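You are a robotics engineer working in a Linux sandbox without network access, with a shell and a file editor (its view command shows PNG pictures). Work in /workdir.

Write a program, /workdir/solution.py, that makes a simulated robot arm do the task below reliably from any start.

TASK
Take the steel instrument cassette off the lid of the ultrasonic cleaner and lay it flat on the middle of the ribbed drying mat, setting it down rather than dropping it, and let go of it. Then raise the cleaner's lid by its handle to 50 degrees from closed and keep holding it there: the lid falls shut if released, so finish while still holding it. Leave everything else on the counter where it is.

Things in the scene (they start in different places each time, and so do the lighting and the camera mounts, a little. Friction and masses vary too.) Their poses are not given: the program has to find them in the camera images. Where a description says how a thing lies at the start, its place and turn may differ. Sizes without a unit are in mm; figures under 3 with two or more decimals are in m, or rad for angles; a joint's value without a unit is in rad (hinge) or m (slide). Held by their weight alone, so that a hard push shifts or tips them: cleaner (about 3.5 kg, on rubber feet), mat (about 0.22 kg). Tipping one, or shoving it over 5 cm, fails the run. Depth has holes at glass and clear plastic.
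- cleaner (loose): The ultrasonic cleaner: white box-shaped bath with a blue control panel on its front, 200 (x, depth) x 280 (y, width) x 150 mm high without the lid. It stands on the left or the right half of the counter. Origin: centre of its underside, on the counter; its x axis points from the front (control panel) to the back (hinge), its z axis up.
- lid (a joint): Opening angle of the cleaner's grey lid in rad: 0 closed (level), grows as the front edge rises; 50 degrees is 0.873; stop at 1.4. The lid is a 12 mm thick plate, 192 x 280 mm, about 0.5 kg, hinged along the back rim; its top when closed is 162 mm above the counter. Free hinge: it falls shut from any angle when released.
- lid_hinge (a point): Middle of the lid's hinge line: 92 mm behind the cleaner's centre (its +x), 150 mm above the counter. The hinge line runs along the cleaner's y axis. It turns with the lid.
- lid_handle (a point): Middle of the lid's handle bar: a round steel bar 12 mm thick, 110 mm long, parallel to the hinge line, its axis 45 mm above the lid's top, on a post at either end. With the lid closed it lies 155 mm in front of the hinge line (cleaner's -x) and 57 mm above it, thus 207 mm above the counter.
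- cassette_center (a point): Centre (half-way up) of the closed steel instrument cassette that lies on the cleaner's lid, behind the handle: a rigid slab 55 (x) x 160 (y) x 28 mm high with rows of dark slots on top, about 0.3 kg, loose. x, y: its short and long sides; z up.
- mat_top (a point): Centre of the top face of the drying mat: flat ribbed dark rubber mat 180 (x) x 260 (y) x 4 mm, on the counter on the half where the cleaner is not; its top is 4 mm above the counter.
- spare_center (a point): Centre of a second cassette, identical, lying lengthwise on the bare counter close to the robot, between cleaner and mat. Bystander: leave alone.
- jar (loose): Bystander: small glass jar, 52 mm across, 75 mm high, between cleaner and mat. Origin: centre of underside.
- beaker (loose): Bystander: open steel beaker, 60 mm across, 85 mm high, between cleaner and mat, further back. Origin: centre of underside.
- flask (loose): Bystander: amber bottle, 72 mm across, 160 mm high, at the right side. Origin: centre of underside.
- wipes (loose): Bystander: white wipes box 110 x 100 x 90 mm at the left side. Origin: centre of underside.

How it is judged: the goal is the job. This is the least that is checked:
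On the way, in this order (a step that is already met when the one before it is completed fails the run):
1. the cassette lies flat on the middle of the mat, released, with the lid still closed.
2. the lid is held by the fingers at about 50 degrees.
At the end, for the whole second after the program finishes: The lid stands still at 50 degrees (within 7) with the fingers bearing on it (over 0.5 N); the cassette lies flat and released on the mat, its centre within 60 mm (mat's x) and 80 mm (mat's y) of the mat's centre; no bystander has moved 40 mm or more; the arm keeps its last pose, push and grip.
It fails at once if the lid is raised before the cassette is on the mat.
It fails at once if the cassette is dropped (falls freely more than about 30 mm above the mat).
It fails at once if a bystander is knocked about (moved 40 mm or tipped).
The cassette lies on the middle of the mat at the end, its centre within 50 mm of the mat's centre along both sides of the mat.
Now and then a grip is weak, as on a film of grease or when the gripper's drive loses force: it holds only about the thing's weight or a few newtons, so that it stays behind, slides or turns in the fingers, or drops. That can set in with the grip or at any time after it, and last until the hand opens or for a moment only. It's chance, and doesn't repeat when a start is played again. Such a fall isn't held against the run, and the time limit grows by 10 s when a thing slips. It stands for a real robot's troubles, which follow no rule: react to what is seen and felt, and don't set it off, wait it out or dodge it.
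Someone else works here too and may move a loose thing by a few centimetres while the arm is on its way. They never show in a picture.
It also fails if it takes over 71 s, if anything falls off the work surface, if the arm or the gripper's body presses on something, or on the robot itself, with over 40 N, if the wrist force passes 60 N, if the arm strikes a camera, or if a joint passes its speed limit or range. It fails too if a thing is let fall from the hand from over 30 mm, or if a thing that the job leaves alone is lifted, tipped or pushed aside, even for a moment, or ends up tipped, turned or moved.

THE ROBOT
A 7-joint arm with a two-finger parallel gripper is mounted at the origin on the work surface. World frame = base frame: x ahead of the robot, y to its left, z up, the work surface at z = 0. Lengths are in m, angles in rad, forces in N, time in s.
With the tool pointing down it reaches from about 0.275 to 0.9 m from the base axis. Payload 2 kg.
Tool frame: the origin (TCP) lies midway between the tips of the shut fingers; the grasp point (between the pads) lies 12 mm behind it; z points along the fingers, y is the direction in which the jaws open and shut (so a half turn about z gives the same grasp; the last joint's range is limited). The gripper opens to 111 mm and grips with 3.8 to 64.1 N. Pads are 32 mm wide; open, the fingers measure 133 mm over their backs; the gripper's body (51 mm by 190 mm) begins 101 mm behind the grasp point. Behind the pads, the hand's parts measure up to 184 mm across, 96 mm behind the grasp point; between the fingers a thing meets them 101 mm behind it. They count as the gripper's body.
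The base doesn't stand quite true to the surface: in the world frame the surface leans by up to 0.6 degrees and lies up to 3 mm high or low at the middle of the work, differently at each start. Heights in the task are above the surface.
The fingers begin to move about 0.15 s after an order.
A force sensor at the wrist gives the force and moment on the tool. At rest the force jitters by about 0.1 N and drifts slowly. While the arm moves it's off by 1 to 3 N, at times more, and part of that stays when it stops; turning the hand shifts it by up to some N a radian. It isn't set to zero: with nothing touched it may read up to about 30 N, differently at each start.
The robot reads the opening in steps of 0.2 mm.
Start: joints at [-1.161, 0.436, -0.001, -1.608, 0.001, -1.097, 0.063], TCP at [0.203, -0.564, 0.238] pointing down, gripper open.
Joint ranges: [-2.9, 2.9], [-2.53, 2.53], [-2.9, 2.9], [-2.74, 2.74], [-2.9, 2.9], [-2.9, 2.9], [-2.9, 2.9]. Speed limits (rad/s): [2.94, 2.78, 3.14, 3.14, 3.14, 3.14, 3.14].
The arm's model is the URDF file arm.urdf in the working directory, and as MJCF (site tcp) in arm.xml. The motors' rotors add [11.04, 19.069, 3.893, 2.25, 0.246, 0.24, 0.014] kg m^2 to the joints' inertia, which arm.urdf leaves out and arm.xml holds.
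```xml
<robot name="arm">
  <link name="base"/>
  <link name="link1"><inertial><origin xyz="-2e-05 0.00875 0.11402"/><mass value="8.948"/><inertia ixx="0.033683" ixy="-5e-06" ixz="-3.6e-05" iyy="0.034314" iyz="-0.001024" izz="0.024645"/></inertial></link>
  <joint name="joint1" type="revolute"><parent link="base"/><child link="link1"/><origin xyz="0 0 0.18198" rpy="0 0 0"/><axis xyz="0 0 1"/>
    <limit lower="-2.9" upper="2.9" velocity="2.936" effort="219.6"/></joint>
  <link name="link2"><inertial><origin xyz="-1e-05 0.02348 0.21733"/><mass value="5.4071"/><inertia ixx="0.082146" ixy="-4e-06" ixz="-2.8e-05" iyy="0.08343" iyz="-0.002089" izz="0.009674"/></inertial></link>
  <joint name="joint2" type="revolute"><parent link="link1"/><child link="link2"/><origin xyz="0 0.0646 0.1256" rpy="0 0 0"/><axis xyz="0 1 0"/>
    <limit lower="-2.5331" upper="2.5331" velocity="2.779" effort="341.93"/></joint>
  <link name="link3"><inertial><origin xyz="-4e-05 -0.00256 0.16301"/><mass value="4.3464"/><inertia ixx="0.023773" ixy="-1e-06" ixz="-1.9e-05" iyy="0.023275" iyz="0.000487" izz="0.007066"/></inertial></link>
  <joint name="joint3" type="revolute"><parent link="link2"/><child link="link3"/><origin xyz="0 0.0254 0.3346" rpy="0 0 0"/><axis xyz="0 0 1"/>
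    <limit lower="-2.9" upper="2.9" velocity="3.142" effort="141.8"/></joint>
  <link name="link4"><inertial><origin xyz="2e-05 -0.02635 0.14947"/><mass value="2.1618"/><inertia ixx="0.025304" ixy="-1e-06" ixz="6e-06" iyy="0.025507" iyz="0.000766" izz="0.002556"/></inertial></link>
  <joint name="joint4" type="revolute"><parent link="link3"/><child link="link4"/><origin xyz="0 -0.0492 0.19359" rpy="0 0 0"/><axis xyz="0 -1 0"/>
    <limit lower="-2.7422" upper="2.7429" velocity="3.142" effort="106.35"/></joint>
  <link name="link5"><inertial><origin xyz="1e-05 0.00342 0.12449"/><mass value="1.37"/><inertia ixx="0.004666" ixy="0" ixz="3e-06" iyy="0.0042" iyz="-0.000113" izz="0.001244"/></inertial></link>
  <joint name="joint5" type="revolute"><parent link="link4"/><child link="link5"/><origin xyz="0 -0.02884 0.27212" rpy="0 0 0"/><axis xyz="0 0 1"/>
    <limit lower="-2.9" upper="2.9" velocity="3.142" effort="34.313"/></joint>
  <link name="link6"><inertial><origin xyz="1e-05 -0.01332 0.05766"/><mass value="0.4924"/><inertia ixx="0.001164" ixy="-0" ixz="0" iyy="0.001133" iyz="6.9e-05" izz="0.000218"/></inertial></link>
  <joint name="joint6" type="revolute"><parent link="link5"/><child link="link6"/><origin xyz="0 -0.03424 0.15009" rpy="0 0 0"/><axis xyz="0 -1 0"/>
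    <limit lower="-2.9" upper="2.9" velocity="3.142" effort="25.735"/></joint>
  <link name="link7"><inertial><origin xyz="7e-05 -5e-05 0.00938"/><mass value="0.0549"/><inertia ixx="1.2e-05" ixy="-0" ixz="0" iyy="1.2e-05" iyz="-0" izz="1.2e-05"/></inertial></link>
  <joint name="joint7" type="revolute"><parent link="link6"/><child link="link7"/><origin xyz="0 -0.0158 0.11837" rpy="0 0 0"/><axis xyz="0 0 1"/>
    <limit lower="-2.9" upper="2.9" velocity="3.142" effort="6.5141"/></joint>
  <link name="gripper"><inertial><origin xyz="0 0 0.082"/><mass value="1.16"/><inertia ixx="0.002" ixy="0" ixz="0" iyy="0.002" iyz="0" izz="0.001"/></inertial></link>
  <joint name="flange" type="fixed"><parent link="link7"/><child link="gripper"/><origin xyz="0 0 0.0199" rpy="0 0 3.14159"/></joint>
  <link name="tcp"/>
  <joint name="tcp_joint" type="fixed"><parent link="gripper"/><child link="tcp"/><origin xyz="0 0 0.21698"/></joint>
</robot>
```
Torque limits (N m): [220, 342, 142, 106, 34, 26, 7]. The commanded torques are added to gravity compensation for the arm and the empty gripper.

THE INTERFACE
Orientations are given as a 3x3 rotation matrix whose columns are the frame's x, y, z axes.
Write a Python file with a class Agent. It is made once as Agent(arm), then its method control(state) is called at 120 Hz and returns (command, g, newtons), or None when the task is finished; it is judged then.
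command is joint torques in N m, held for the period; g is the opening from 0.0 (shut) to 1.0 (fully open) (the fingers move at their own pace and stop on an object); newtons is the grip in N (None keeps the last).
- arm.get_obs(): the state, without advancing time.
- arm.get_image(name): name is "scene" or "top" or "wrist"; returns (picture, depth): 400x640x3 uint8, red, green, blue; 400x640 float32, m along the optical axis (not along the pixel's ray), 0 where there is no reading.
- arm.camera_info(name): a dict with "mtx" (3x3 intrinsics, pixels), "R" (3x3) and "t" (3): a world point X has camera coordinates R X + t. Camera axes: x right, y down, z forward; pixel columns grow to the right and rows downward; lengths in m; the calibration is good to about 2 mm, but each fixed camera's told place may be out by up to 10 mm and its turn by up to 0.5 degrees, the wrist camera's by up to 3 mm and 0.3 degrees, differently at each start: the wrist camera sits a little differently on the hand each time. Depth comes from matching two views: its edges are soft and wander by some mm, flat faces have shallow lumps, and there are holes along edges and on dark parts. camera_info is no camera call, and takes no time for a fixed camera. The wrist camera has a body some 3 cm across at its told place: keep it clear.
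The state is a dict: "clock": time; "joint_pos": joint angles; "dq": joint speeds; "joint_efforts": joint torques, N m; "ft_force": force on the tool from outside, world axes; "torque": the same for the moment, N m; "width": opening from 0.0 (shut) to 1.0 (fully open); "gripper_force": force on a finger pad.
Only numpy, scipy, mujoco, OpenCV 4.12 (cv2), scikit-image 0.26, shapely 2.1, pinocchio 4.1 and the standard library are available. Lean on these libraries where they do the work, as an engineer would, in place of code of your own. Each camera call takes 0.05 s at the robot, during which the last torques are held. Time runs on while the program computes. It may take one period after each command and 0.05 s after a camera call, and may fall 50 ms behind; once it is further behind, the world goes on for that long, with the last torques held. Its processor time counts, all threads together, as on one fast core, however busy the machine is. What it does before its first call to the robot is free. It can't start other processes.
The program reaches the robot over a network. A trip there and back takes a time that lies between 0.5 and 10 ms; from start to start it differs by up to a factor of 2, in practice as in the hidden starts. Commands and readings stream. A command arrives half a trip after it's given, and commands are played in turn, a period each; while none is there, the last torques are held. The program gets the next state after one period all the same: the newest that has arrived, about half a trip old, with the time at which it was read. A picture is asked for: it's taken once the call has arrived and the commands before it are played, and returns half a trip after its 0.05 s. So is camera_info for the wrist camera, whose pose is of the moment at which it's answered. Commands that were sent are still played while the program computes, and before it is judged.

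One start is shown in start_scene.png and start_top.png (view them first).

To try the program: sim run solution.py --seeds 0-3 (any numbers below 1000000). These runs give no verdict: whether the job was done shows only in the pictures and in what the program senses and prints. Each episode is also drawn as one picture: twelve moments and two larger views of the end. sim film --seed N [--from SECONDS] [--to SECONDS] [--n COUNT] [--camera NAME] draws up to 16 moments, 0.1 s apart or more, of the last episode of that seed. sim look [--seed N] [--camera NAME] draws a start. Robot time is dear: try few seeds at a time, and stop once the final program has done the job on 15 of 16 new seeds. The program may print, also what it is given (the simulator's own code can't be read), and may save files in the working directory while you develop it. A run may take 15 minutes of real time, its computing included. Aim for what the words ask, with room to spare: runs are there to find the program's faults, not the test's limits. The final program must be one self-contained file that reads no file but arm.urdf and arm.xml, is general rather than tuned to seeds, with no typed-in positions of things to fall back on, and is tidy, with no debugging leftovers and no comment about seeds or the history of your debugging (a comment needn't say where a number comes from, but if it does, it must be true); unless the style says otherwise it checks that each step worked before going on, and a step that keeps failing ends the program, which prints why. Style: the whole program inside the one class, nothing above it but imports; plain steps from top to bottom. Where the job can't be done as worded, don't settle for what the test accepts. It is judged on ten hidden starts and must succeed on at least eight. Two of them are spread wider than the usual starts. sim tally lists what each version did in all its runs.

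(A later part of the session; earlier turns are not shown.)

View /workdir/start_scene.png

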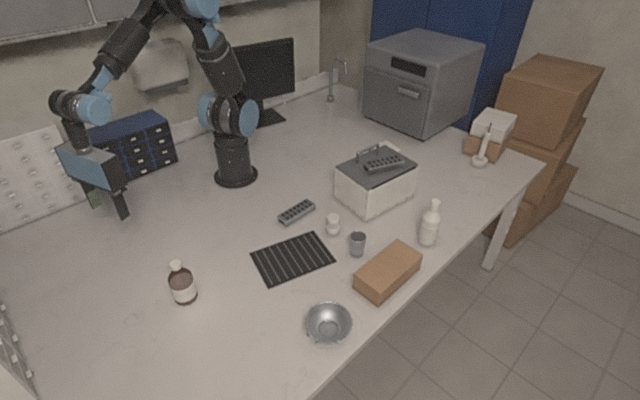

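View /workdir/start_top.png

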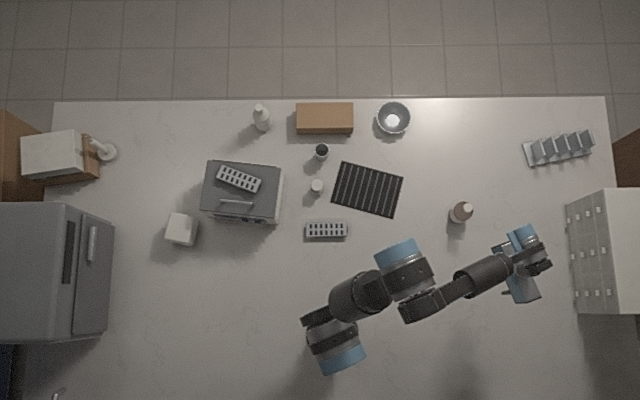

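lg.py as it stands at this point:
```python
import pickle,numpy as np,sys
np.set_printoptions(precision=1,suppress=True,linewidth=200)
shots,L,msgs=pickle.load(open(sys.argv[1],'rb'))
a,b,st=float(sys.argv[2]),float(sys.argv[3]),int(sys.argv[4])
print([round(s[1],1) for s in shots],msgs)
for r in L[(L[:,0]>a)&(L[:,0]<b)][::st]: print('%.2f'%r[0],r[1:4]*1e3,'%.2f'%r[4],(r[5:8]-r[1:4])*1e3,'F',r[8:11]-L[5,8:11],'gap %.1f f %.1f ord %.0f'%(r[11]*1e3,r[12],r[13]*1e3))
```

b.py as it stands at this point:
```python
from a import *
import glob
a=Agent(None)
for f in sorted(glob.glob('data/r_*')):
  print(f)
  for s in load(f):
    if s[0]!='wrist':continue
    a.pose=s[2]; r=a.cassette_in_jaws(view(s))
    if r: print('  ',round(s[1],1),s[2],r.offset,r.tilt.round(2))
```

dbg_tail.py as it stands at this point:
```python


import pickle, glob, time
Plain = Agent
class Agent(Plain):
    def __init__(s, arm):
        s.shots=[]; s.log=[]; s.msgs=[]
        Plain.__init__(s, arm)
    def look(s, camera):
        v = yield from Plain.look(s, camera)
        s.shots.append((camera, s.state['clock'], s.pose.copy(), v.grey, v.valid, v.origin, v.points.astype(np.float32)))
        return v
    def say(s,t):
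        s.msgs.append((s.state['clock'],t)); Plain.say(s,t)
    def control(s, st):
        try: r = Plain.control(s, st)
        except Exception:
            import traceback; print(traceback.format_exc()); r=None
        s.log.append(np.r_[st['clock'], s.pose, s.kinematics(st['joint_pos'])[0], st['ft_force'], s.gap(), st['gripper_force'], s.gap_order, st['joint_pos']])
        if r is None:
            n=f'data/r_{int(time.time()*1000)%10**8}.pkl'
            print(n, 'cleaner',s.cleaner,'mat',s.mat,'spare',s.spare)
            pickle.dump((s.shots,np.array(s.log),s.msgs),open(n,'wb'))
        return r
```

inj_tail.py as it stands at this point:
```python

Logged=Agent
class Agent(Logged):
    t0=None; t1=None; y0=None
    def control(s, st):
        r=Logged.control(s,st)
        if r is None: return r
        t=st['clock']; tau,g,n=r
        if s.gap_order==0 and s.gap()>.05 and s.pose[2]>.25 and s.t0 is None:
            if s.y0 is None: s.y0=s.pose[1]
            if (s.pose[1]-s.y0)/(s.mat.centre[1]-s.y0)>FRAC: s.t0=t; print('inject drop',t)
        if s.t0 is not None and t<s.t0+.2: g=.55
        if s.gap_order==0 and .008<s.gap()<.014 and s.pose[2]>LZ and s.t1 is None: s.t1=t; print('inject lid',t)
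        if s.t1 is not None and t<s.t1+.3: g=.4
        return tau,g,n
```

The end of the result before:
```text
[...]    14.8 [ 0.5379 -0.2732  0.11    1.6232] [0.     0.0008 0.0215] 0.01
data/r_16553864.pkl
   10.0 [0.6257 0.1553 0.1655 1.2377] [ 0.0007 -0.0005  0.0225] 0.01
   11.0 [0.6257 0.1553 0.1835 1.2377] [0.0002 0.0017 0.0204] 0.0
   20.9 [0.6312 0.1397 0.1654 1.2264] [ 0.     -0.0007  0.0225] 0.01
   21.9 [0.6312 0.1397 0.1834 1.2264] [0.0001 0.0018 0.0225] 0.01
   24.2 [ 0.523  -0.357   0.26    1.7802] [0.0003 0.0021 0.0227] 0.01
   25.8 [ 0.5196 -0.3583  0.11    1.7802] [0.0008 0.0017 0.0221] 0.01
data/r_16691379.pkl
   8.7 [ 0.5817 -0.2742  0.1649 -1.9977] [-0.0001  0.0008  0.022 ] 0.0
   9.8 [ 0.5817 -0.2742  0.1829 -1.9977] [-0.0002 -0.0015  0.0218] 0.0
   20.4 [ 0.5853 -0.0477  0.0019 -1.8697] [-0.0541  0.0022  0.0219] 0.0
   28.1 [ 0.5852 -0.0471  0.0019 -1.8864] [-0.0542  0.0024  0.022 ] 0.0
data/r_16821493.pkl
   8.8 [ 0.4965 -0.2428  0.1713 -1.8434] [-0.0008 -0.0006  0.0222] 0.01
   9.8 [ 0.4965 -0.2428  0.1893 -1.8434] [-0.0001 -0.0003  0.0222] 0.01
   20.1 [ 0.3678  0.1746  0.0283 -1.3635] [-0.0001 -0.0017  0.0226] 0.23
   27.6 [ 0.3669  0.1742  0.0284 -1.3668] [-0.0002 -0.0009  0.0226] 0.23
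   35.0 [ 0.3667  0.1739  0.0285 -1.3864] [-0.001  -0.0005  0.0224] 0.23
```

```bash
cd /workdir; python lg.py data/r_16394262.pkl 9.0 12.2 8; rm data/r_*
sed -i 's/v.points.astype(np.float32)/(v.points*1e4).clip(-3e4,3e4).astype(np.int16)/' dbg_tail.py
sed -i 's/points=s\[6\]/points=s[6].astype(np.float32)*1e-4/' a.py
sed -i 's/and s.pose\[2\]>LZ and/and st["gripper_force"]>10 and s.pose[2]>LZ and/' inj_tail.py
mk(){ (cat solution.py dbg_tail.py inj_tail.py; echo "FRAC=$2;LZ=$3") > $1; }; mk injB.py 0.25 0.215; mk injC.py 0.6 0.27
sim run injB.py --seeds 11; sim run injC.py --seeds 12
```

```text
[0.2, 0.3, 4.1, 5.2, 6.1, 8.8, 9.8, 12.0, 13.7, 18.4, 20.6, 21.5, 24.1, 28.7] [(18.8917, "cassette is [-6.  2. 28.] mm from the mat's centre"), (28.7333, 'holding the lid at 48.6 degrees')]
9.01 [ 565.1 -185.9  166.3] -1.53 [ 0.   0.  -0.1] F [-0.2 -0.2 -0.6] gap 69.2 f 0.0 ord 0
9.07 [ 565.1 -185.9  166.3] -1.53 [ 0.   0.  -0.1] F [-0.6  0.4  0.2] gap 54.7 f 44.9 ord 0
9.14 [ 565.1 -185.9  166.3] -1.53 [ 0.1  0.  -0.1] F [-0.6 -0.5 -0.3] gap 54.7 f 44.9 ord 0
9.21 [ 565.1 -185.9  166.5] -1.53 [ 0.1  0.  -0.3] F [-0.5 -0.6 -0.5] gap 54.7 f 44.9 ord 0
9.28 [ 565.1 -185.9  168.6] -1.53 [ 0.1  0.1 -1.6] F [-0.3 -0.6 -5.8] gap 54.7 f 44.9 ord 0
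9.34 [ 565.1 -185.9  172.8] -1.53 [ 0.2  0.1 -2.4] F [-0.4 -0.4 -5.2] gap 54.7 f 44.9 ord 0
9.41 [ 565.1 -185.9  177.9] -1.53 [ 0.3  0.1 -2.6] F [-0.1 -0.3 -4.4] gap 54.7 f 44.9 ord 0
9.47 [ 565.1 -185.9  182.1] -1.53 [ 0.3  0.1 -2.3] F [-0.1 -0.7 -3.7] gap 54.7 f 44.9 ord 0
9.54 [ 565.1 -185.9  184.1] -1.53 [ 0.3  0.1 -1.6] F [ 0.2 -0.4 -3.7] gap 54.7 f 44.9 ord 0
9.61 [ 565.1 -185.9  184.3] -1.53 [ 0.1  0.2 -1. ] F [-0.1 -0.4 -4.6] gap 54.7 f 44.9 ord 0
9.68 [ 565.1 -185.9  184.3] -1.53 [ 0.1  0.2 -0.5] F [ 0.3 -0.6 -4.5] gap 54.7 f 44.9 ord 0
9.80 [ 565.1 -185.9  184.4] -1.53 [-0.   0.2 -0.1] F [-0.  -0.4 -4.9] gap 54.7 f 44.9 ord 0
9.87 [ 565.1 -185.9  186.9] -1.53 [-0.1  0.2 -0.7] F [-0.1 -0.1 -6.5] gap 54.7 f 44.9 ord 0
9.93 [ 565.1 -185.9  195.1] -1.53 [-0.   0.2 -1.6] F [-0.4 -0.9 -6. ] gap 54.7 f 44.9 ord 0
10.00 [ 565.1 -185.9  208.7] -1.53 [ 0.1  0.2 -2.9] F [-0.1 -0.5 -6.4] gap 54.7 f 44.9 ord 0
10.07 [ 565.1 -185.9  225.3] -1.53 [ 0.3  0.2 -3.9] F [ 0.4  0.4 -4.8] gap 54.7 f 44.9 ord 0
10.13 [ 565.1 -185.9  241.2] -1.53 [ 0.4  0.2 -4.3] F [-0.4 -0.2 -3.1] gap 54.7 f 44.9 ord 0
10.20 [ 565.1 -185.9  253. ] -1.53 [ 0.4  0.2 -3.8] F [-0.1 -0.4 -2.3] gap 54.7 f 44.9 ord 0
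10.27 [ 565.1 -185.9  258.9] -1.53 [ 0.2  0.2 -2.6] F [ 0.3 -0.8 -2.8] gap 54.7 f 44.9 ord 0
10.33 [ 565.1 -185.9  260. ] -1.53 [-0.1  0.3 -1.3] F [-0.1 -0.3 -4.4] gap 54.7 f 44.9 ord 0
10.40 [ 565.1 -185.6  260. ] -1.53 [-0.2  0.1 -0.2] F [-0.1 -0.9 -4.6] gap 54.7 f 44.9 ord 0
10.47 [ 565.  -183.1  260. ] -1.53 [ 0.1 -0.5  0.7] F [-0.3 -1.6 -4.5] gap 54.7 f 44.9 ord 0
10.53 [ 564.9 -177.1  260. ] -1.54 [ 0.3 -1.3  1.3] F [ 0.4 -1.8 -3.2] gap 54.7 f 32.1 ord 0
10.60 [ 564.6 -166.4  260. ] -1.54 [-0.4 -2.2  1.2] F [-0.1 -2.6 -4.6] gap 54.7 f 45.0 ord 0
10.67 [ 564.2 -150.5  260. ] -1.55 [-0.7 -3.5  1. ] F [-0.4 -2.6 -5. ] gap 54.7 f 45.0 ord 0
10.73 [ 563.6 -129.4  260. ] -1.56 [-0.5 -4.9  0.7] F [ 0.9 -2.  -5.3] gap 54.7 f 45.0 ord 0
10.80 [ 563.  -103.2  260. ] -1.58 [-0.1 -6.4  0.5] F [-0.4 -1.8 -4.7] gap 54.7 f 45.0 ord 0
10.87 [562.2 -72.6 260. ] -1.59 [ 0.3 -7.7  0.3] F [-0.2 -1.9 -5. ] gap 54.7 f 45.0 ord 0
10.93 [561.3 -38.2 260. ] -1.61 [ 0.6 -8.8  0.2] F [ 0.1 -1.7 -3.9] gap 54.7 f 45.0 ord 0
11.00 [560.4  -1.  260. ] -1.63 [ 0.8 -9.7  0.1] F [ 1.2 -1.6 -5. ] gap 54.7 f 45.0 ord 0
11.07 [559.4  37.8 260. ] -1.65 [  0.9 -10.2   0. ] F [ 1.1 -0.2 -5.2] gap 54.7 f 45.0 ord 0
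11.13 [558.4  77.  260. ] -1.67 [  0.7 -10.4  -0.1] F [-0.  -0.1 -5.4] gap 54.7 f 45.0 ord 0
11.20 [557.4 115.5 260. ] -1.69 [  1.3 -10.2  -0.2] F [ 0.6  1.2 -4.2] gap 54.7 f 45.0 ord 0
11.27 [556.5 152.1 260. ] -1.71 [ 1.5 -9.5 -0.2] F [-0.4  0.5 -5.1] gap 54.7 f 45.0 ord 0
11.33 [555.7 185.7 260. ] -1.73 [ 1.2 -8.7 -0.2] F [-0.5  1.1 -4.3] gap 54.7 f 45.0 ord 0
11.40 [554.9 215.3 260. ] -1.74 [ 0.7 -7.6 -0.2] F [ 0.2  1.5 -5.6] gap 54.7 f 45.0 ord 0
11.47 [554.3 240.2 260. ] -1.75 [ 0.2 -6.3 -0.1] F [-0.8  1.2 -4.7] gap 54.7 f 45.0 ord 0
11.53 [553.8 260.  260. ] -1.76 [-0.2 -4.9 -0.1] F [-0.6  1.9 -4.3] gap 54.7 f 45.0 ord 0
11.60 [553.4 274.6 260. ] -1.77 [-0.5 -3.4 -0.1] F [ 0.   1.2 -4.7] gap 54.7 f 45.0 ord 0
11.67 [553.2 284.  260. ] -1.78 [-0.7 -2.  -0.1] F [ 0.3  0.9 -4.8] gap 54.7 f 45.0 ord 0
11.73 [553.  289.1 260. ] -1.78 [-0.8 -0.7 -0.1] F [ 0.2  0.8 -4.9] gap 54.7 f 45.0 ord 0
11.80 [553.  290.8 260. ] -1.78 [-0.7  0.3 -0.1] F [-0.2  0.3 -4.8] gap 54.7 f 45.0 ord 0
11.87 [553. 291. 260.] -1.78 [-0.6  0.8 -0.1] F [ 0.3 -0.7 -4.8] gap 54.7 f 45.0 ord 0
11.93 [553. 291. 260.] -1.78 [-0.6  1.  -0. ] F [ 0.5 -0.5 -4.6] gap 54.7 f 45.0 ord 0
12.05 [553. 291. 260.] -1.78 [-0.5  1.  -0.1] F [ 0.1 -0.6 -4.7] gap 54.7 f 45.0 ord 0
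12.12 [553. 291. 260.] -1.78 [-0.5  1.  -0.1] F [ 0.2 -0.4 -4.5] gap 54.7 f 45.0 ord 0
12.18 [553. 291. 260.] -1.78 [-0.5  1.  -0.1] F [-0.  -0.5 -4.5] gap 54.7 f 45.0 ord 0
seed 11: ran (58.03 s)
  peaks (forces smoothed over 0.04 s; joint_speed as a share of its limit): {'wrist_N': 24.61, 'joint_speed': 0.47}
  printed:
    inject drop 11.1833
     12.3 s  the cassette fell out of the hand
     14.2 s  cassette is [-176.   24.   28.] mm from the mat's centre
     30.2 s  cassette is [-33.   5.  28.] mm from the mat's centre
     45.0 s  cassette is [-2.  1. 28.] mm from the mat's centre
    inject lid 52.6417
     56.7 s  holding the lid at 49.8 degrees
    data/r_17079942.pkl cleaner namespace(centre=array([ 0.547, -0.273,  0.   ]), yaw=np.float64(1.413716694115407)) mat namespace(centre=array([ 0.631     ,  0.219     , -0.00081903]), yaw=np.float64(1.5184364492350666)) spare [ 0.40423365 -0.01146847  0.02366081]
seed 11 drawn, picture: /workdir/pics/film_15_11.png
1 run
seed 12: ran (41.17 s)
  peaks (forces smoothed over 0.04 s; joint_speed as a share of its limit): {'wrist_N': 9.8, 'joint_speed': 0.55}
  printed:
    inject drop 11.7417
     12.8 s  the cassette fell out of the hand
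     14.6 s  cassette is [-110.  142.   23.] mm from the mat's centre
     29.9 s  cassette is [-4.  2. 28.] mm from the mat's centre
    inject lid 38.45
     39.9 s  holding the lid at 48.5 degrees
    data/r_17149884.pkl cleaner namespace(centre=array([ 0.469, -0.201,  0.   ]), yaw=np.float64(1.361356816555577)) mat namespace(centre=array([0.451    , 0.351    , 0.0031575]), yaw=np.float64(1.3089969389957472)) spare [0.35497172 0.07378122 0.02754472]
seed 12 drawn, picture: /workdir/pics/film_16_12.png
1 run
```

```bash
cd /workdir; python lg.py data/r_17079942.pkl 20 29 20;python lg.py data/r_17079942.pkl 52.4 57 14; python lg.py data/r_17149884.pkl 38.2 40 10; python b.py; sim film --seed 11 --from 20 --to 30 --n 16 --camera wrist
```

View /workdir/pics/film_15_11.png

```text
[0.2, 0.3, 4.1, 5.4, 6.4, 9.1, 10.1, 12.3, 13.7, 15.3, 15.7, 20.2, 21.2, 23.2, 24.8, 29.7, 31.1, 35.3, 36.3, 38.0, 39.7, 44.5, 46.8, 47.6, 50.3, 53.5, 55.8, 56.7] [(12.3417, 'the cassette fell out of the hand'), (14.2, "cassette is [-176.   24.   28.] mm from the mat's centre"), (30.1833, "cassette is [-33.   5.  28.] mm from the mat's centre"), (45.0167, "cassette is [-2.  1. 28.] mm from the mat's centre"), (56.725, 'holding the lid at 49.8 degrees')]
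20.01 [603.5  54.7   4.7] -1.74 [-0.   0.1 -0. ] F [-0.2 -0.1  0.3] gap 68.1 f 0.0 ord 68
20.23 [603.5  54.7   4.7] -1.74 [-0.   0.1 -0.1] F [-0.2 -0.2  0.1] gap 68.1 f 0.0 ord 0
20.39 [603.5  54.7   4.7] -1.74 [-0.   0.1 -0.1] F [-0.2 -0.1 -0. ] gap 64.6 f 0.0 ord 0
20.56 [603.5  54.7   4.7] -1.74 [ 0.3  0.2 -0.1] F [-0.8 -0.4  2.4] gap 54.7 f 44.9 ord 0
20.73 [603.5  54.7   7.4] -1.74 [ 0.4  0.2 -1.3] F [-0.3  0.1 -4.8] gap 54.7 f 44.9 ord 0
20.89 [603.5  54.7  19.1] -1.74 [-0.2  0.1 -2.3] F [-0.6 -0.4 -3.6] gap 54.7 f 44.9 ord 0
21.06 [603.5  54.7  22.7] -1.74 [-0.2  0.1 -0.9] F [-0.2 -0.1 -3.8] gap 54.7 f 44.9 ord 0
21.28 [603.5  54.7  23.4] -1.74 [-0.1  0.2 -0.2] F [-0.3  0.  -4.9] gap 54.7 f 44.9 ord 0
21.45 [603.5  54.7  44.2] -1.74 [-0.1  0.2 -2.7] F [-0.5 -0.3 -5.5] gap 54.7 f 44.9 ord 0
21.62 [603.5  54.7 100.8] -1.74 [ 0.4  0.3 -6.7] F [-0.4 -0.1 -5.3] gap 54.7 f 44.9 ord 0
21.78 [603.5  54.7 174.8] -1.74 [ 0.6  0.5 -8.4] F [-1.6  0.3 -4.1] gap 54.7 f 44.9 ord 0
21.95 [603.5  54.7 234.4] -1.74 [ 0.   0.4 -6.1] F [-0.8  0.2 -1.1] gap 54.7 f 44.9 ord 0
22.12 [603.5  54.7 258.7] -1.74 [-0.7  0.3 -1.8] F [-0.8 -0.1 -1.7] gap 54.7 f 44.9 ord 0
22.28 [603.8  56.2 260. ] -1.74 [-0.8 -0.2  0.9] F [-0.9 -1.8 -4.4] gap 54.7 f 44.9 ord 0
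22.45 [608.8  82.3 260. ] -1.72 [-1.  -3.   1.1] F [-0.4 -2.1 -4.6] gap 54.7 f 44.9 ord 0
22.62 [619.3 138.4 260. ] -1.68 [-1.  -6.2  0.5] F [-0.7 -0.6 -4.1] gap 54.7 f 44.9 ord 0
22.78 [629.6 192.7 260. ] -1.64 [-0.7 -5.3  0.1] F [ 0.2  1.4 -3.7] gap 54.7 f 44.9 ord 0
22.95 [633.9 215.2 260. ] -1.62 [-0.5 -1.3 -0.1] F [ 0.4  1.9 -3.3] gap 54.7 f 44.9 ord 0
23.12 [634. 216. 260.] -1.62 [-0.2  0.6  0. ] F [-0.2 -0.1 -3.7] gap 54.7 f 44.9 ord 0
23.33 [634. 216. 260.] -1.62 [-0.1  0.6  0.1] F [-0.5 -0.2 -3.6] gap 54.7 f 44.9 ord 0
23.50 [634. 216. 260.] -1.62 [-0.   0.5  0.1] F [-0.3 -0.3 -4. ] gap 54.7 f 44.9 ord 0
23.67 [634. 216. 260.] -1.62 [0.1 0.  0.1] F [-0.2 -0.4 -3.6] gap 54.7 f 44.9 ord 0
23.83 [634.1 217.1 255.9] -1.62 [-0.5 -1.1  1.4] F [-0.6 -0.3 -2.7] gap 54.7 f 44.9 ord 0
24.00 [634.4 223.6 231.6] -1.62 [-0.4 -1.8  3.5] F [-0.5 -0.1 -2.9] gap 54.7 f 44.9 ord 0
24.17 [635.  235.2 188.5] -1.62 [ 0.1 -1.9  5.2] F [-0.6 -0.  -4. ] gap 54.7 f 44.9 ord 0
24.33 [635.6 247.2 144. ] -1.62 [ 0.2 -1.6  4.9] F [-0.5 -0.4 -5.3] gap 54.7 f 44.9 ord 0
24.50 [636.  254.6 116.2] -1.62 [ 0.1 -1.   2.6] F [-0.   0.9 -4.5] gap 54.7 f 44.9 ord 0
24.67 [636.1 256.3 110. ] -1.62 [ 0.1 -0.3  0.1] F [-0.8 -0.2 -4. ] gap 54.7 f 44.9 ord 0
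24.88 [636.1 256.3 110. ] -1.62 [ 0.1 -0.1 -0.6] F [-0.6 -0.6 -3.7] gap 54.7 f 44.9 ord 0
25.05 [636.1 256.3 110. ] -1.62 [ 0.1 -0.1 -0.6] F [-0.5 -0.2 -4. ] gap 54.7 f 44.9 ord 0
25.22 [636.1 256.3 110. ] -1.62 [ 0.1 -0.1 -0.6] F [-0.1 -0.4 -3.7] gap 54.7 f 44.9 ord 0
25.38 [636.1 256.3 110. ] -1.62 [ 0.2 -0.  -0.4] F [-0.4 -0.4 -3.8] gap 54.7 f 44.9 ord 0
25.55 [636.1 255.9 108.7] -1.62 [0.2 0.  0.7] F [-0.5 -0.1 -2.8] gap 54.7 f 44.9 ord 0
25.72 [635.6 251.7  94.4] -1.62 [0.  0.2 2.5] F [-0.1  1.  -2.3] gap 54.7 f 44.9 ord 0
25.88 [634.7 243.4  66.1] -1.62 [0.1 0.9 3.6] F [-0.9  0.2 -3.2] gap 54.7 f 44.9 ord 0
26.05 [633.7 235.   37.4] -1.62 [0.1 0.8 3.2] F [-0.6 -0.5 -4.5] gap 54.7 f 44.9 ord 0
26.22 [633.2 230.6  22.2] -1.62 [0.1 0.2 1.4] F [-0.3 -0.6 -4.6] gap 54.7 f 44.9 ord 0
26.38 [633.2 230.1  20.6] -1.62 [ 0.1 -0.1 -0.1] F [-0.4 -0.6 -3.8] gap 54.7 f 44.9 ord 0
26.55 [633.2 230.1  20.3] -1.62 [ 0.1 -0.2 -0.3] F [-0.4 -0.2 -4. ] gap 54.7 f 44.9 ord 0
26.72 [633.2 230.1  19. ] -1.62 [ 0.1 -0.2  0. ] F [-0.4 -0.3 -3.6] gap 54.7 f 44.9 ord 0
26.88 [633.2 230.1  16.6] -1.62 [-0.  -0.1  0.2] F [-0.6 -0.2 -3.9] gap 54.7 f 44.9 ord 0
27.05 [633.2 230.1  13.2] -1.62 [-0.  -0.   0.4] F [-0.4 -0.3 -3.6] gap 54.7 f 44.9 ord 0
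27.22 [633.2 230.1   9.2] -1.62 [ 0.  -0.   0.4] F [-0.  -0.5 -3.5] gap 54.7 f 44.9 ord 0
27.38 [633.2 230.2   7.3] -1.62 [ 0. -0. -0.] F [-0.1  0.7 -0.2] gap 54.7 f 30.0 ord 75
27.55 [633.2 230.2   7.3] -1.62 [0.1 0.  0. ] F [-0.4 -0.   0.1] gap 67.7 f 0.0 ord 75
27.72 [633.2 230.2   7.3] -1.62 [0.1 0.  0. ] F [-0.3 -0.1  0.2] gap 74.6 f 0.0 ord 75
27.88 [633.2 230.2   8.2] -1.62 [ 0.1  0.1 -0.6] F [-0.4 -0.1 -0.9] gap 74.8 f 0.0 ord 75
28.05 [633.2 230.2  30.3] -1.62 [ 0.6  0.4 -3.7] F [-1.2  0.1 -1.8] gap 74.8 f 0.0 ord 75
28.22 [633.2 230.2  88.2] -1.62 [ 0.7  0.5 -7.2] F [-0.1 -0.7 -1.1] gap 74.8 f 0.0 ord 75
28.38 [633.2 230.2 164.4] -1.62 [ 0.6  0.5 -8.8] F [-1.  -0.2  0.1] gap 74.8 f 0.0 ord 75
28.55 [633.2 230.2 228.1] -1.62 [ 0.   0.3 -6.7] F [-0.9  0.6  1.2] gap 74.8 f 0.0 ord 75
28.72 [633.2 230.2 257.4] -1.62 [-0.6  0.1 -2.2] F [-0.2  0.2  1.6] gap 74.8 f 0.0 ord 75
28.88 [633.2 230.2 260.6] -1.62 [-0.7  0.1  0.4] F [-0.3 -0.5 -0.6] gap 74.8 f 0.0 ord 111
[0.2, 0.3, 4.1, 5.4, 6.4, 9.1, 10.1, 12.3, 13.7, 15.3, 15.7, 20.2, 21.2, 23.2, 24.8, 29.7, 31.1, 35.3, 36.3, 38.0, 39.7, 44.5, 46.8, 47.6, 50.3, 53.5, 55.8, 56.7] [(12.3417, 'the cassette fell out of the hand'), (14.2, "cassette is [-176.   24.   28.] mm from the mat's centre"), (30.1833, "cassette is [-33.   5.  28.] mm from the mat's centre"), (45.0167, "cassette is [-2.  1. 28.] mm from the mat's centre"), (56.725, 'holding the lid at 49.8 degrees')]
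52.41 [ 505.6 -260.5  202.2] -1.74 [-1.6  0.5 -1. ] F [ 1.3 -2.6 -5.8] gap 10.7 f 25.1 ord 0
52.52 [ 509.2 -261.1  208.4] -1.74 [-2.   0.6 -1.1] F [ 0.2 -2.  -5.8] gap 10.7 f 25.1 ord 0
52.64 [ 513.5 -261.8  215.2] -1.74 [-2.2  0.7 -1.2] F [ 0.  -1.3 -5.9] gap 10.7 f 25.1 ord 0
52.76 [ 518.4 -262.7  222.4] -1.74 [-2.3  0.7 -0.9] F [-0.8 -0.9 -5.2] gap 10.7 f 25.3 ord 0
52.88 [ 524.  -263.7  229.7] -1.74 [-1.8  0.5 -0.4] F [-1.1  0.1 -1.7] gap 24.4 f 1.0 ord 0
52.99 [ 530.3 -264.7  236.9] -1.74 [-2.2  0.6 -0.6] F [-2.7  0.6 -1.8] gap 42.5 f 0.9 ord 0
53.11 [ 537.  -265.9  243.9] -1.74 [-3.7  0.9 -0.8] F [-10.1   1.    4.8] gap 43.1 f 5.1 ord 0
53.23 [ 542.2 -266.8  252.5] -1.74 [-14.    2.7  -0.8] F [-22.4   4.2  13. ] gap 17.7 f 9.9 ord 0
53.34 [ 542.5 -266.9  253.2] -1.74 [-11.7   2.    0.8] F [-15.7   4.1   9. ] gap 11.4 f 25.0 ord 0
53.46 [ 542.5 -266.9  253.2] -1.74 [-10.2   1.6   0.6] F [-15.7   3.5   9.4] gap 11.4 f 25.0 ord 0
53.63 [ 541.1 -266.6  255.2] -1.74 [-7.6  1.2 -0.1] F [-12.7   1.9   5. ] gap 11.4 f 25.0 ord 0
53.75 [ 540.5 -266.5  257.1] -1.74 [-5.9  0.9 -0.6] F [-11.6   0.3   4.9] gap 11.4 f 25.0 ord 0
53.87 [ 541.  -266.6  259.5] -1.74 [-4.5  0.7 -0.8] F [-11.9   0.7   4.5] gap 11.4 f 25.0 ord 0
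53.98 [ 542.6 -266.9  262.8] -1.74 [-3.1  0.5 -0.7] F [-10.4  -0.3   4.5] gap 11.4 f 25.0 ord 0
54.10 [ 545.6 -267.4  266.6] -1.74 [-1.9  0.3 -0.2] F [-9.6 -1.1  4.7] gap 11.4 f 25.0 ord 0
54.22 [ 549.8 -268.1  271.1] -1.74 [-1.5  0.3 -0.2] F [-9.9 -0.3  4.4] gap 11.4 f 25.0 ord 0
54.33 [ 555.1 -269.   276.1] -1.74 [-1.4  0.3 -0.4] F [-10.1  -1.    5.2] gap 11.4 f 25.0 ord 0
54.45 [ 561.3 -270.1  281.3] -1.74 [-1.2  0.3 -0.5] F [-9.7 -1.2  7. ] gap 11.3 f 25.0 ord 0
54.57 [ 568.  -271.3  286.5] -1.74 [-1.   0.2 -0.4] F [-9.7 -1.3  7.3] gap 11.3 f 25.0 ord 0
54.68 [ 575.1 -272.5  291.4] -1.74 [-0.7  0.2 -0.4] F [-8.8 -1.2  8.3] gap 11.3 f 24.9 ord 0
54.80 [ 582.1 -273.7  295.7] -1.74 [-0.3  0.1 -0.3] F [-7.3 -0.8  7.1] gap 11.1 f 25.1 ord 0
54.92 [ 588.7 -274.8  299.3] -1.74 [ 0.3  0.  -0.2] F [-6.7 -0.9  7.3] gap 10.9 f 25.3 ord 0
55.03 [ 594.5 -275.8  302.2] -1.74 [ 0.8 -0.  -0.2] F [-6.4 -0.6  6.5] gap 10.7 f 25.4 ord 0
55.15 [ 599.2 -276.6  304.4] -1.74 [ 1.1 -0.1 -0.2] F [-5.9 -0.8  6.6] gap 10.7 f 25.4 ord 0
55.27 [ 602.6 -277.2  305.9] -1.74 [ 1.3 -0.1 -0.3] F [-4.9 -1.2  5.2] gap 10.5 f 25.2 ord 0
55.38 [ 604.7 -277.6  306.7] -1.74 [ 1.4 -0.1 -0.3] F [-4.5 -1.   3.9] gap 10.5 f 25.0 ord 0
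55.50 [ 605.7 -277.8  307.1] -1.74 [ 1.3 -0.1 -0.2] F [-4.1 -1.9  3.4] gap 10.5 f 24.9 ord 0
55.62 [ 606.  -277.8  307.1] -1.74 [ 1.2 -0.1 -0.3] F [-3.9 -2.1  2.4] gap 10.5 f 24.8 ord 0
55.73 [ 606.  -277.8  307.1] -1.74 [ 1.  -0.  -0.3] F [-3.5 -2.7  1.4] gap 10.5 f 24.6 ord 0
55.90 [ 605.9 -277.8  307.1] -1.74 [ 1.1 -0.  -0.3] F [-3.6 -3.   0.3] gap 10.5 f 24.5 ord 0
56.02 [ 604.9 -277.8  306.9] -1.74 [ 1.5  0.1 -0.2] F [-2.2 -5.4 -3.4] gap 10.5 f 24.0 ord 0
56.13 [ 603.1 -277.8  306.4] -1.74 [ 1.4  0.5 -0.3] F [-1.5 -4.  -4.2] gap 10.5 f 23.8 ord 0
56.25 [ 600.9 -277.6  305.6] -1.74 [ 1.4  0.5 -0.2] F [-1.1 -3.  -4.5] gap 10.5 f 23.5 ord 0
56.37 [ 599.3 -277.3  304.9] -1.74 [ 1.2  0.5 -0.1] F [-0.2 -1.9 -4.7] gap 10.5 f 23.4 ord 0
56.48 [ 598.6 -277.2  304.4] -1.74 [0.9 0.6 0. ] F [-0.4 -1.8 -4.4] gap 10.5 f 23.3 ord 0
56.60 [ 598.6 -277.2  304.3] -1.74 [0.6 0.6 0. ] F [-0.1 -1.6 -4.7] gap 10.5 f 23.3 ord 0
[0.2, 0.3, 4.3, 5.6, 6.5, 9.1, 10.1, 12.8, 14.1, 15.7, 19.9, 21.0, 23.0, 24.6, 29.4, 31.8, 32.7, 35.3, 39.9] [(12.775, 'the cassette fell out of the hand'), (14.625, "cassette is [-110.  142.   23.] mm from the mat's centre"), (29.875, "cassette is [-4.  2. 28.] mm from the mat's centre"), (39.8667, 'holding the lid at 48.5 degrees')]
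38.21 [ 444.7 -199.2  257. ] -1.77 [-3.1  1.2 -0.8] F [-7.7  3.7  2.3] gap 11.4 f 25.0 ord 0
38.29 [ 449.5 -200.2  261.8] -1.77 [-2.8  1.1 -0.8] F [-7.9  5.1  3. ] gap 11.4 f 25.0 ord 0
38.38 [ 454.3 -201.1  266.3] -1.77 [-2.4  1.  -0.7] F [-6.9  5.7  3.5] gap 11.4 f 25.0 ord 0
38.46 [ 459.  -202.   270.6] -1.77 [-1.8  0.9 -0.7] F [-7.8  5.5  4.5] gap 11.4 f 25.0 ord 0
38.54 [ 463.6 -202.9  274.4] -1.77 [-1.2  0.7 -0.6] F [-7.2  5.6  4.5] gap 11.4 f 25.0 ord 0
38.62 [ 468.1 -203.7  277.9] -1.77 [-0.   0.3 -0.4] F [-2.   1.7  0.1] gap 13.5 f 0.8 ord 0
38.71 [ 472.6 -204.6  280.4] -1.77 [ 3.4 -1.  -0.3] F [-1.2  0.6 -1.3] gap 31.5 f 0.8 ord 0
38.79 [ 476.8 -205.5  282.6] -1.77 [ 4.6 -1.4 -0.2] F [-2.   0.1 -1.3] gap 42.1 f 0.7 ord 0
38.88 [ 480.5 -206.2  284.5] -1.77 [ 3.8 -1.1 -0.2] F [-2.1 -0.  -0.5] gap 44.0 f 0.7 ord 0
38.96 [ 483.8 -206.9  286.1] -1.77 [ 1.2 -0.5 -0.1] F [-5.9  1.1  4.4] gap 36.4 f 2.1 ord 0
39.04 [ 486.5 -207.4  287.7] -1.77 [-1.4  0.1  0.1] F [-5.3  1.   3.9] gap 15.4 f 1.6 ord 0
39.12 [ 488.8 -207.9  288.9] -1.77 [-0.9  0.   0.2] F [-3.9  1.9  2.7] gap 11.4 f 25.0 ord 0
39.21 [ 490.7 -208.2  289.8] -1.77 [-1.   0.1  0. ] F [-4.6  1.2  2.9] gap 11.4 f 25.0 ord 0
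39.29 [ 492.1 -208.5  290.4] -1.77 [-1.2  0.1 -0.1] F [-4.6  1.1  3. ] gap 11.4 f 25.0 ord 0
39.38 [ 493.  -208.7  290.9] -1.77 [-1.3  0.2 -0.2] F [-5.   1.2  2.9] gap 11.4 f 25.0 ord 0
39.46 [ 493.7 -208.8  291.2] -1.77 [-1.3  0.1 -0.2] F [-4.8  1.3  2.7] gap 11.4 f 25.0 ord 0
39.54 [ 494.  -208.9  291.3] -1.77 [-1.   0.1 -0.1] F [-4.5  1.5  1.5] gap 11.4 f 25.0 ord 0
39.62 [ 494.1 -208.9  291.4] -1.77 [-0.9  0.1 -0. ] F [-4.8  1.3  2.5] gap 11.4 f 25.0 ord 0
39.71 [ 494.1 -208.9  291.4] -1.77 [-0.8  0.1  0. ] F [-4.5  1.6  2.2] gap 11.4 f 25.0 ord 0
39.79 [ 494.1 -208.9  291.4] -1.77 [-0.7  0.1  0. ] F [-4.8  1.3  2. ] gap 11.4 f 25.0 ord 0
data/r_17079942.pkl
   9.1 [ 0.582  -0.2743  0.1649 -1.9853] [-0.0002  0.0004  0.0219] 0.0
   10.1 [ 0.582  -0.2743  0.1829 -1.9853] [-0.0002 -0.0015  0.0217] 0.0
   20.2 [ 0.6035  0.0547  0.0047 -1.7442] [0.0408 0.0012 0.0209] 0.02
   21.2 [ 0.6035  0.0547  0.0227 -1.7442] [ 0.0408 -0.0016  0.0207] 0.03
   23.2 [ 0.634   0.216   0.26   -1.6232] [ 0.0405 -0.0017  0.021 ] 0.02
   24.8 [ 0.6361  0.2563  0.11   -1.6232] [ 0.0413 -0.0015  0.0204] 0.02
   35.3 [ 0.6289  0.1898  0.0053 -1.6089] [0.0001 0.0008 0.0219] 0.0
   36.3 [ 0.6289  0.1898  0.0233 -1.6089] [-0.0001 -0.0018  0.0216] 0.0
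   38.0 [ 0.634   0.222   0.26   -1.6232] [-0.0005 -0.0014  0.0219] 0.0
   39.7 [ 0.631   0.2124  0.11   -1.6232] [ 0.0003 -0.0015  0.0212] 0.0
data/r_17149884.pkl
   9.1 [ 0.4958 -0.2423  0.1713 -1.8455] [-0.      0.0003  0.0222] 0.01
   10.1 [ 0.4958 -0.2423  0.1893 -1.8455] [ 0.0007 -0.0005  0.0221] 0.01
   19.9 [ 0.2811  0.276   0.0045 -1.703 ] [-0.0018 -0.0006  0.0226] 0.01
   21.0 [ 0.2811  0.276   0.0225 -1.703 ] [-0.0018 -0.0003  0.0227] 0.01
   23.0 [ 0.448   0.348   0.26   -1.8326] [-0.0018  0.0005  0.0225] 0.01
   24.6 [ 0.4446  0.3432  0.11   -1.7802] [-0.0009 -0.0004  0.022 ] 0.01
picture: /workdir/pics/part_2_11.png
```

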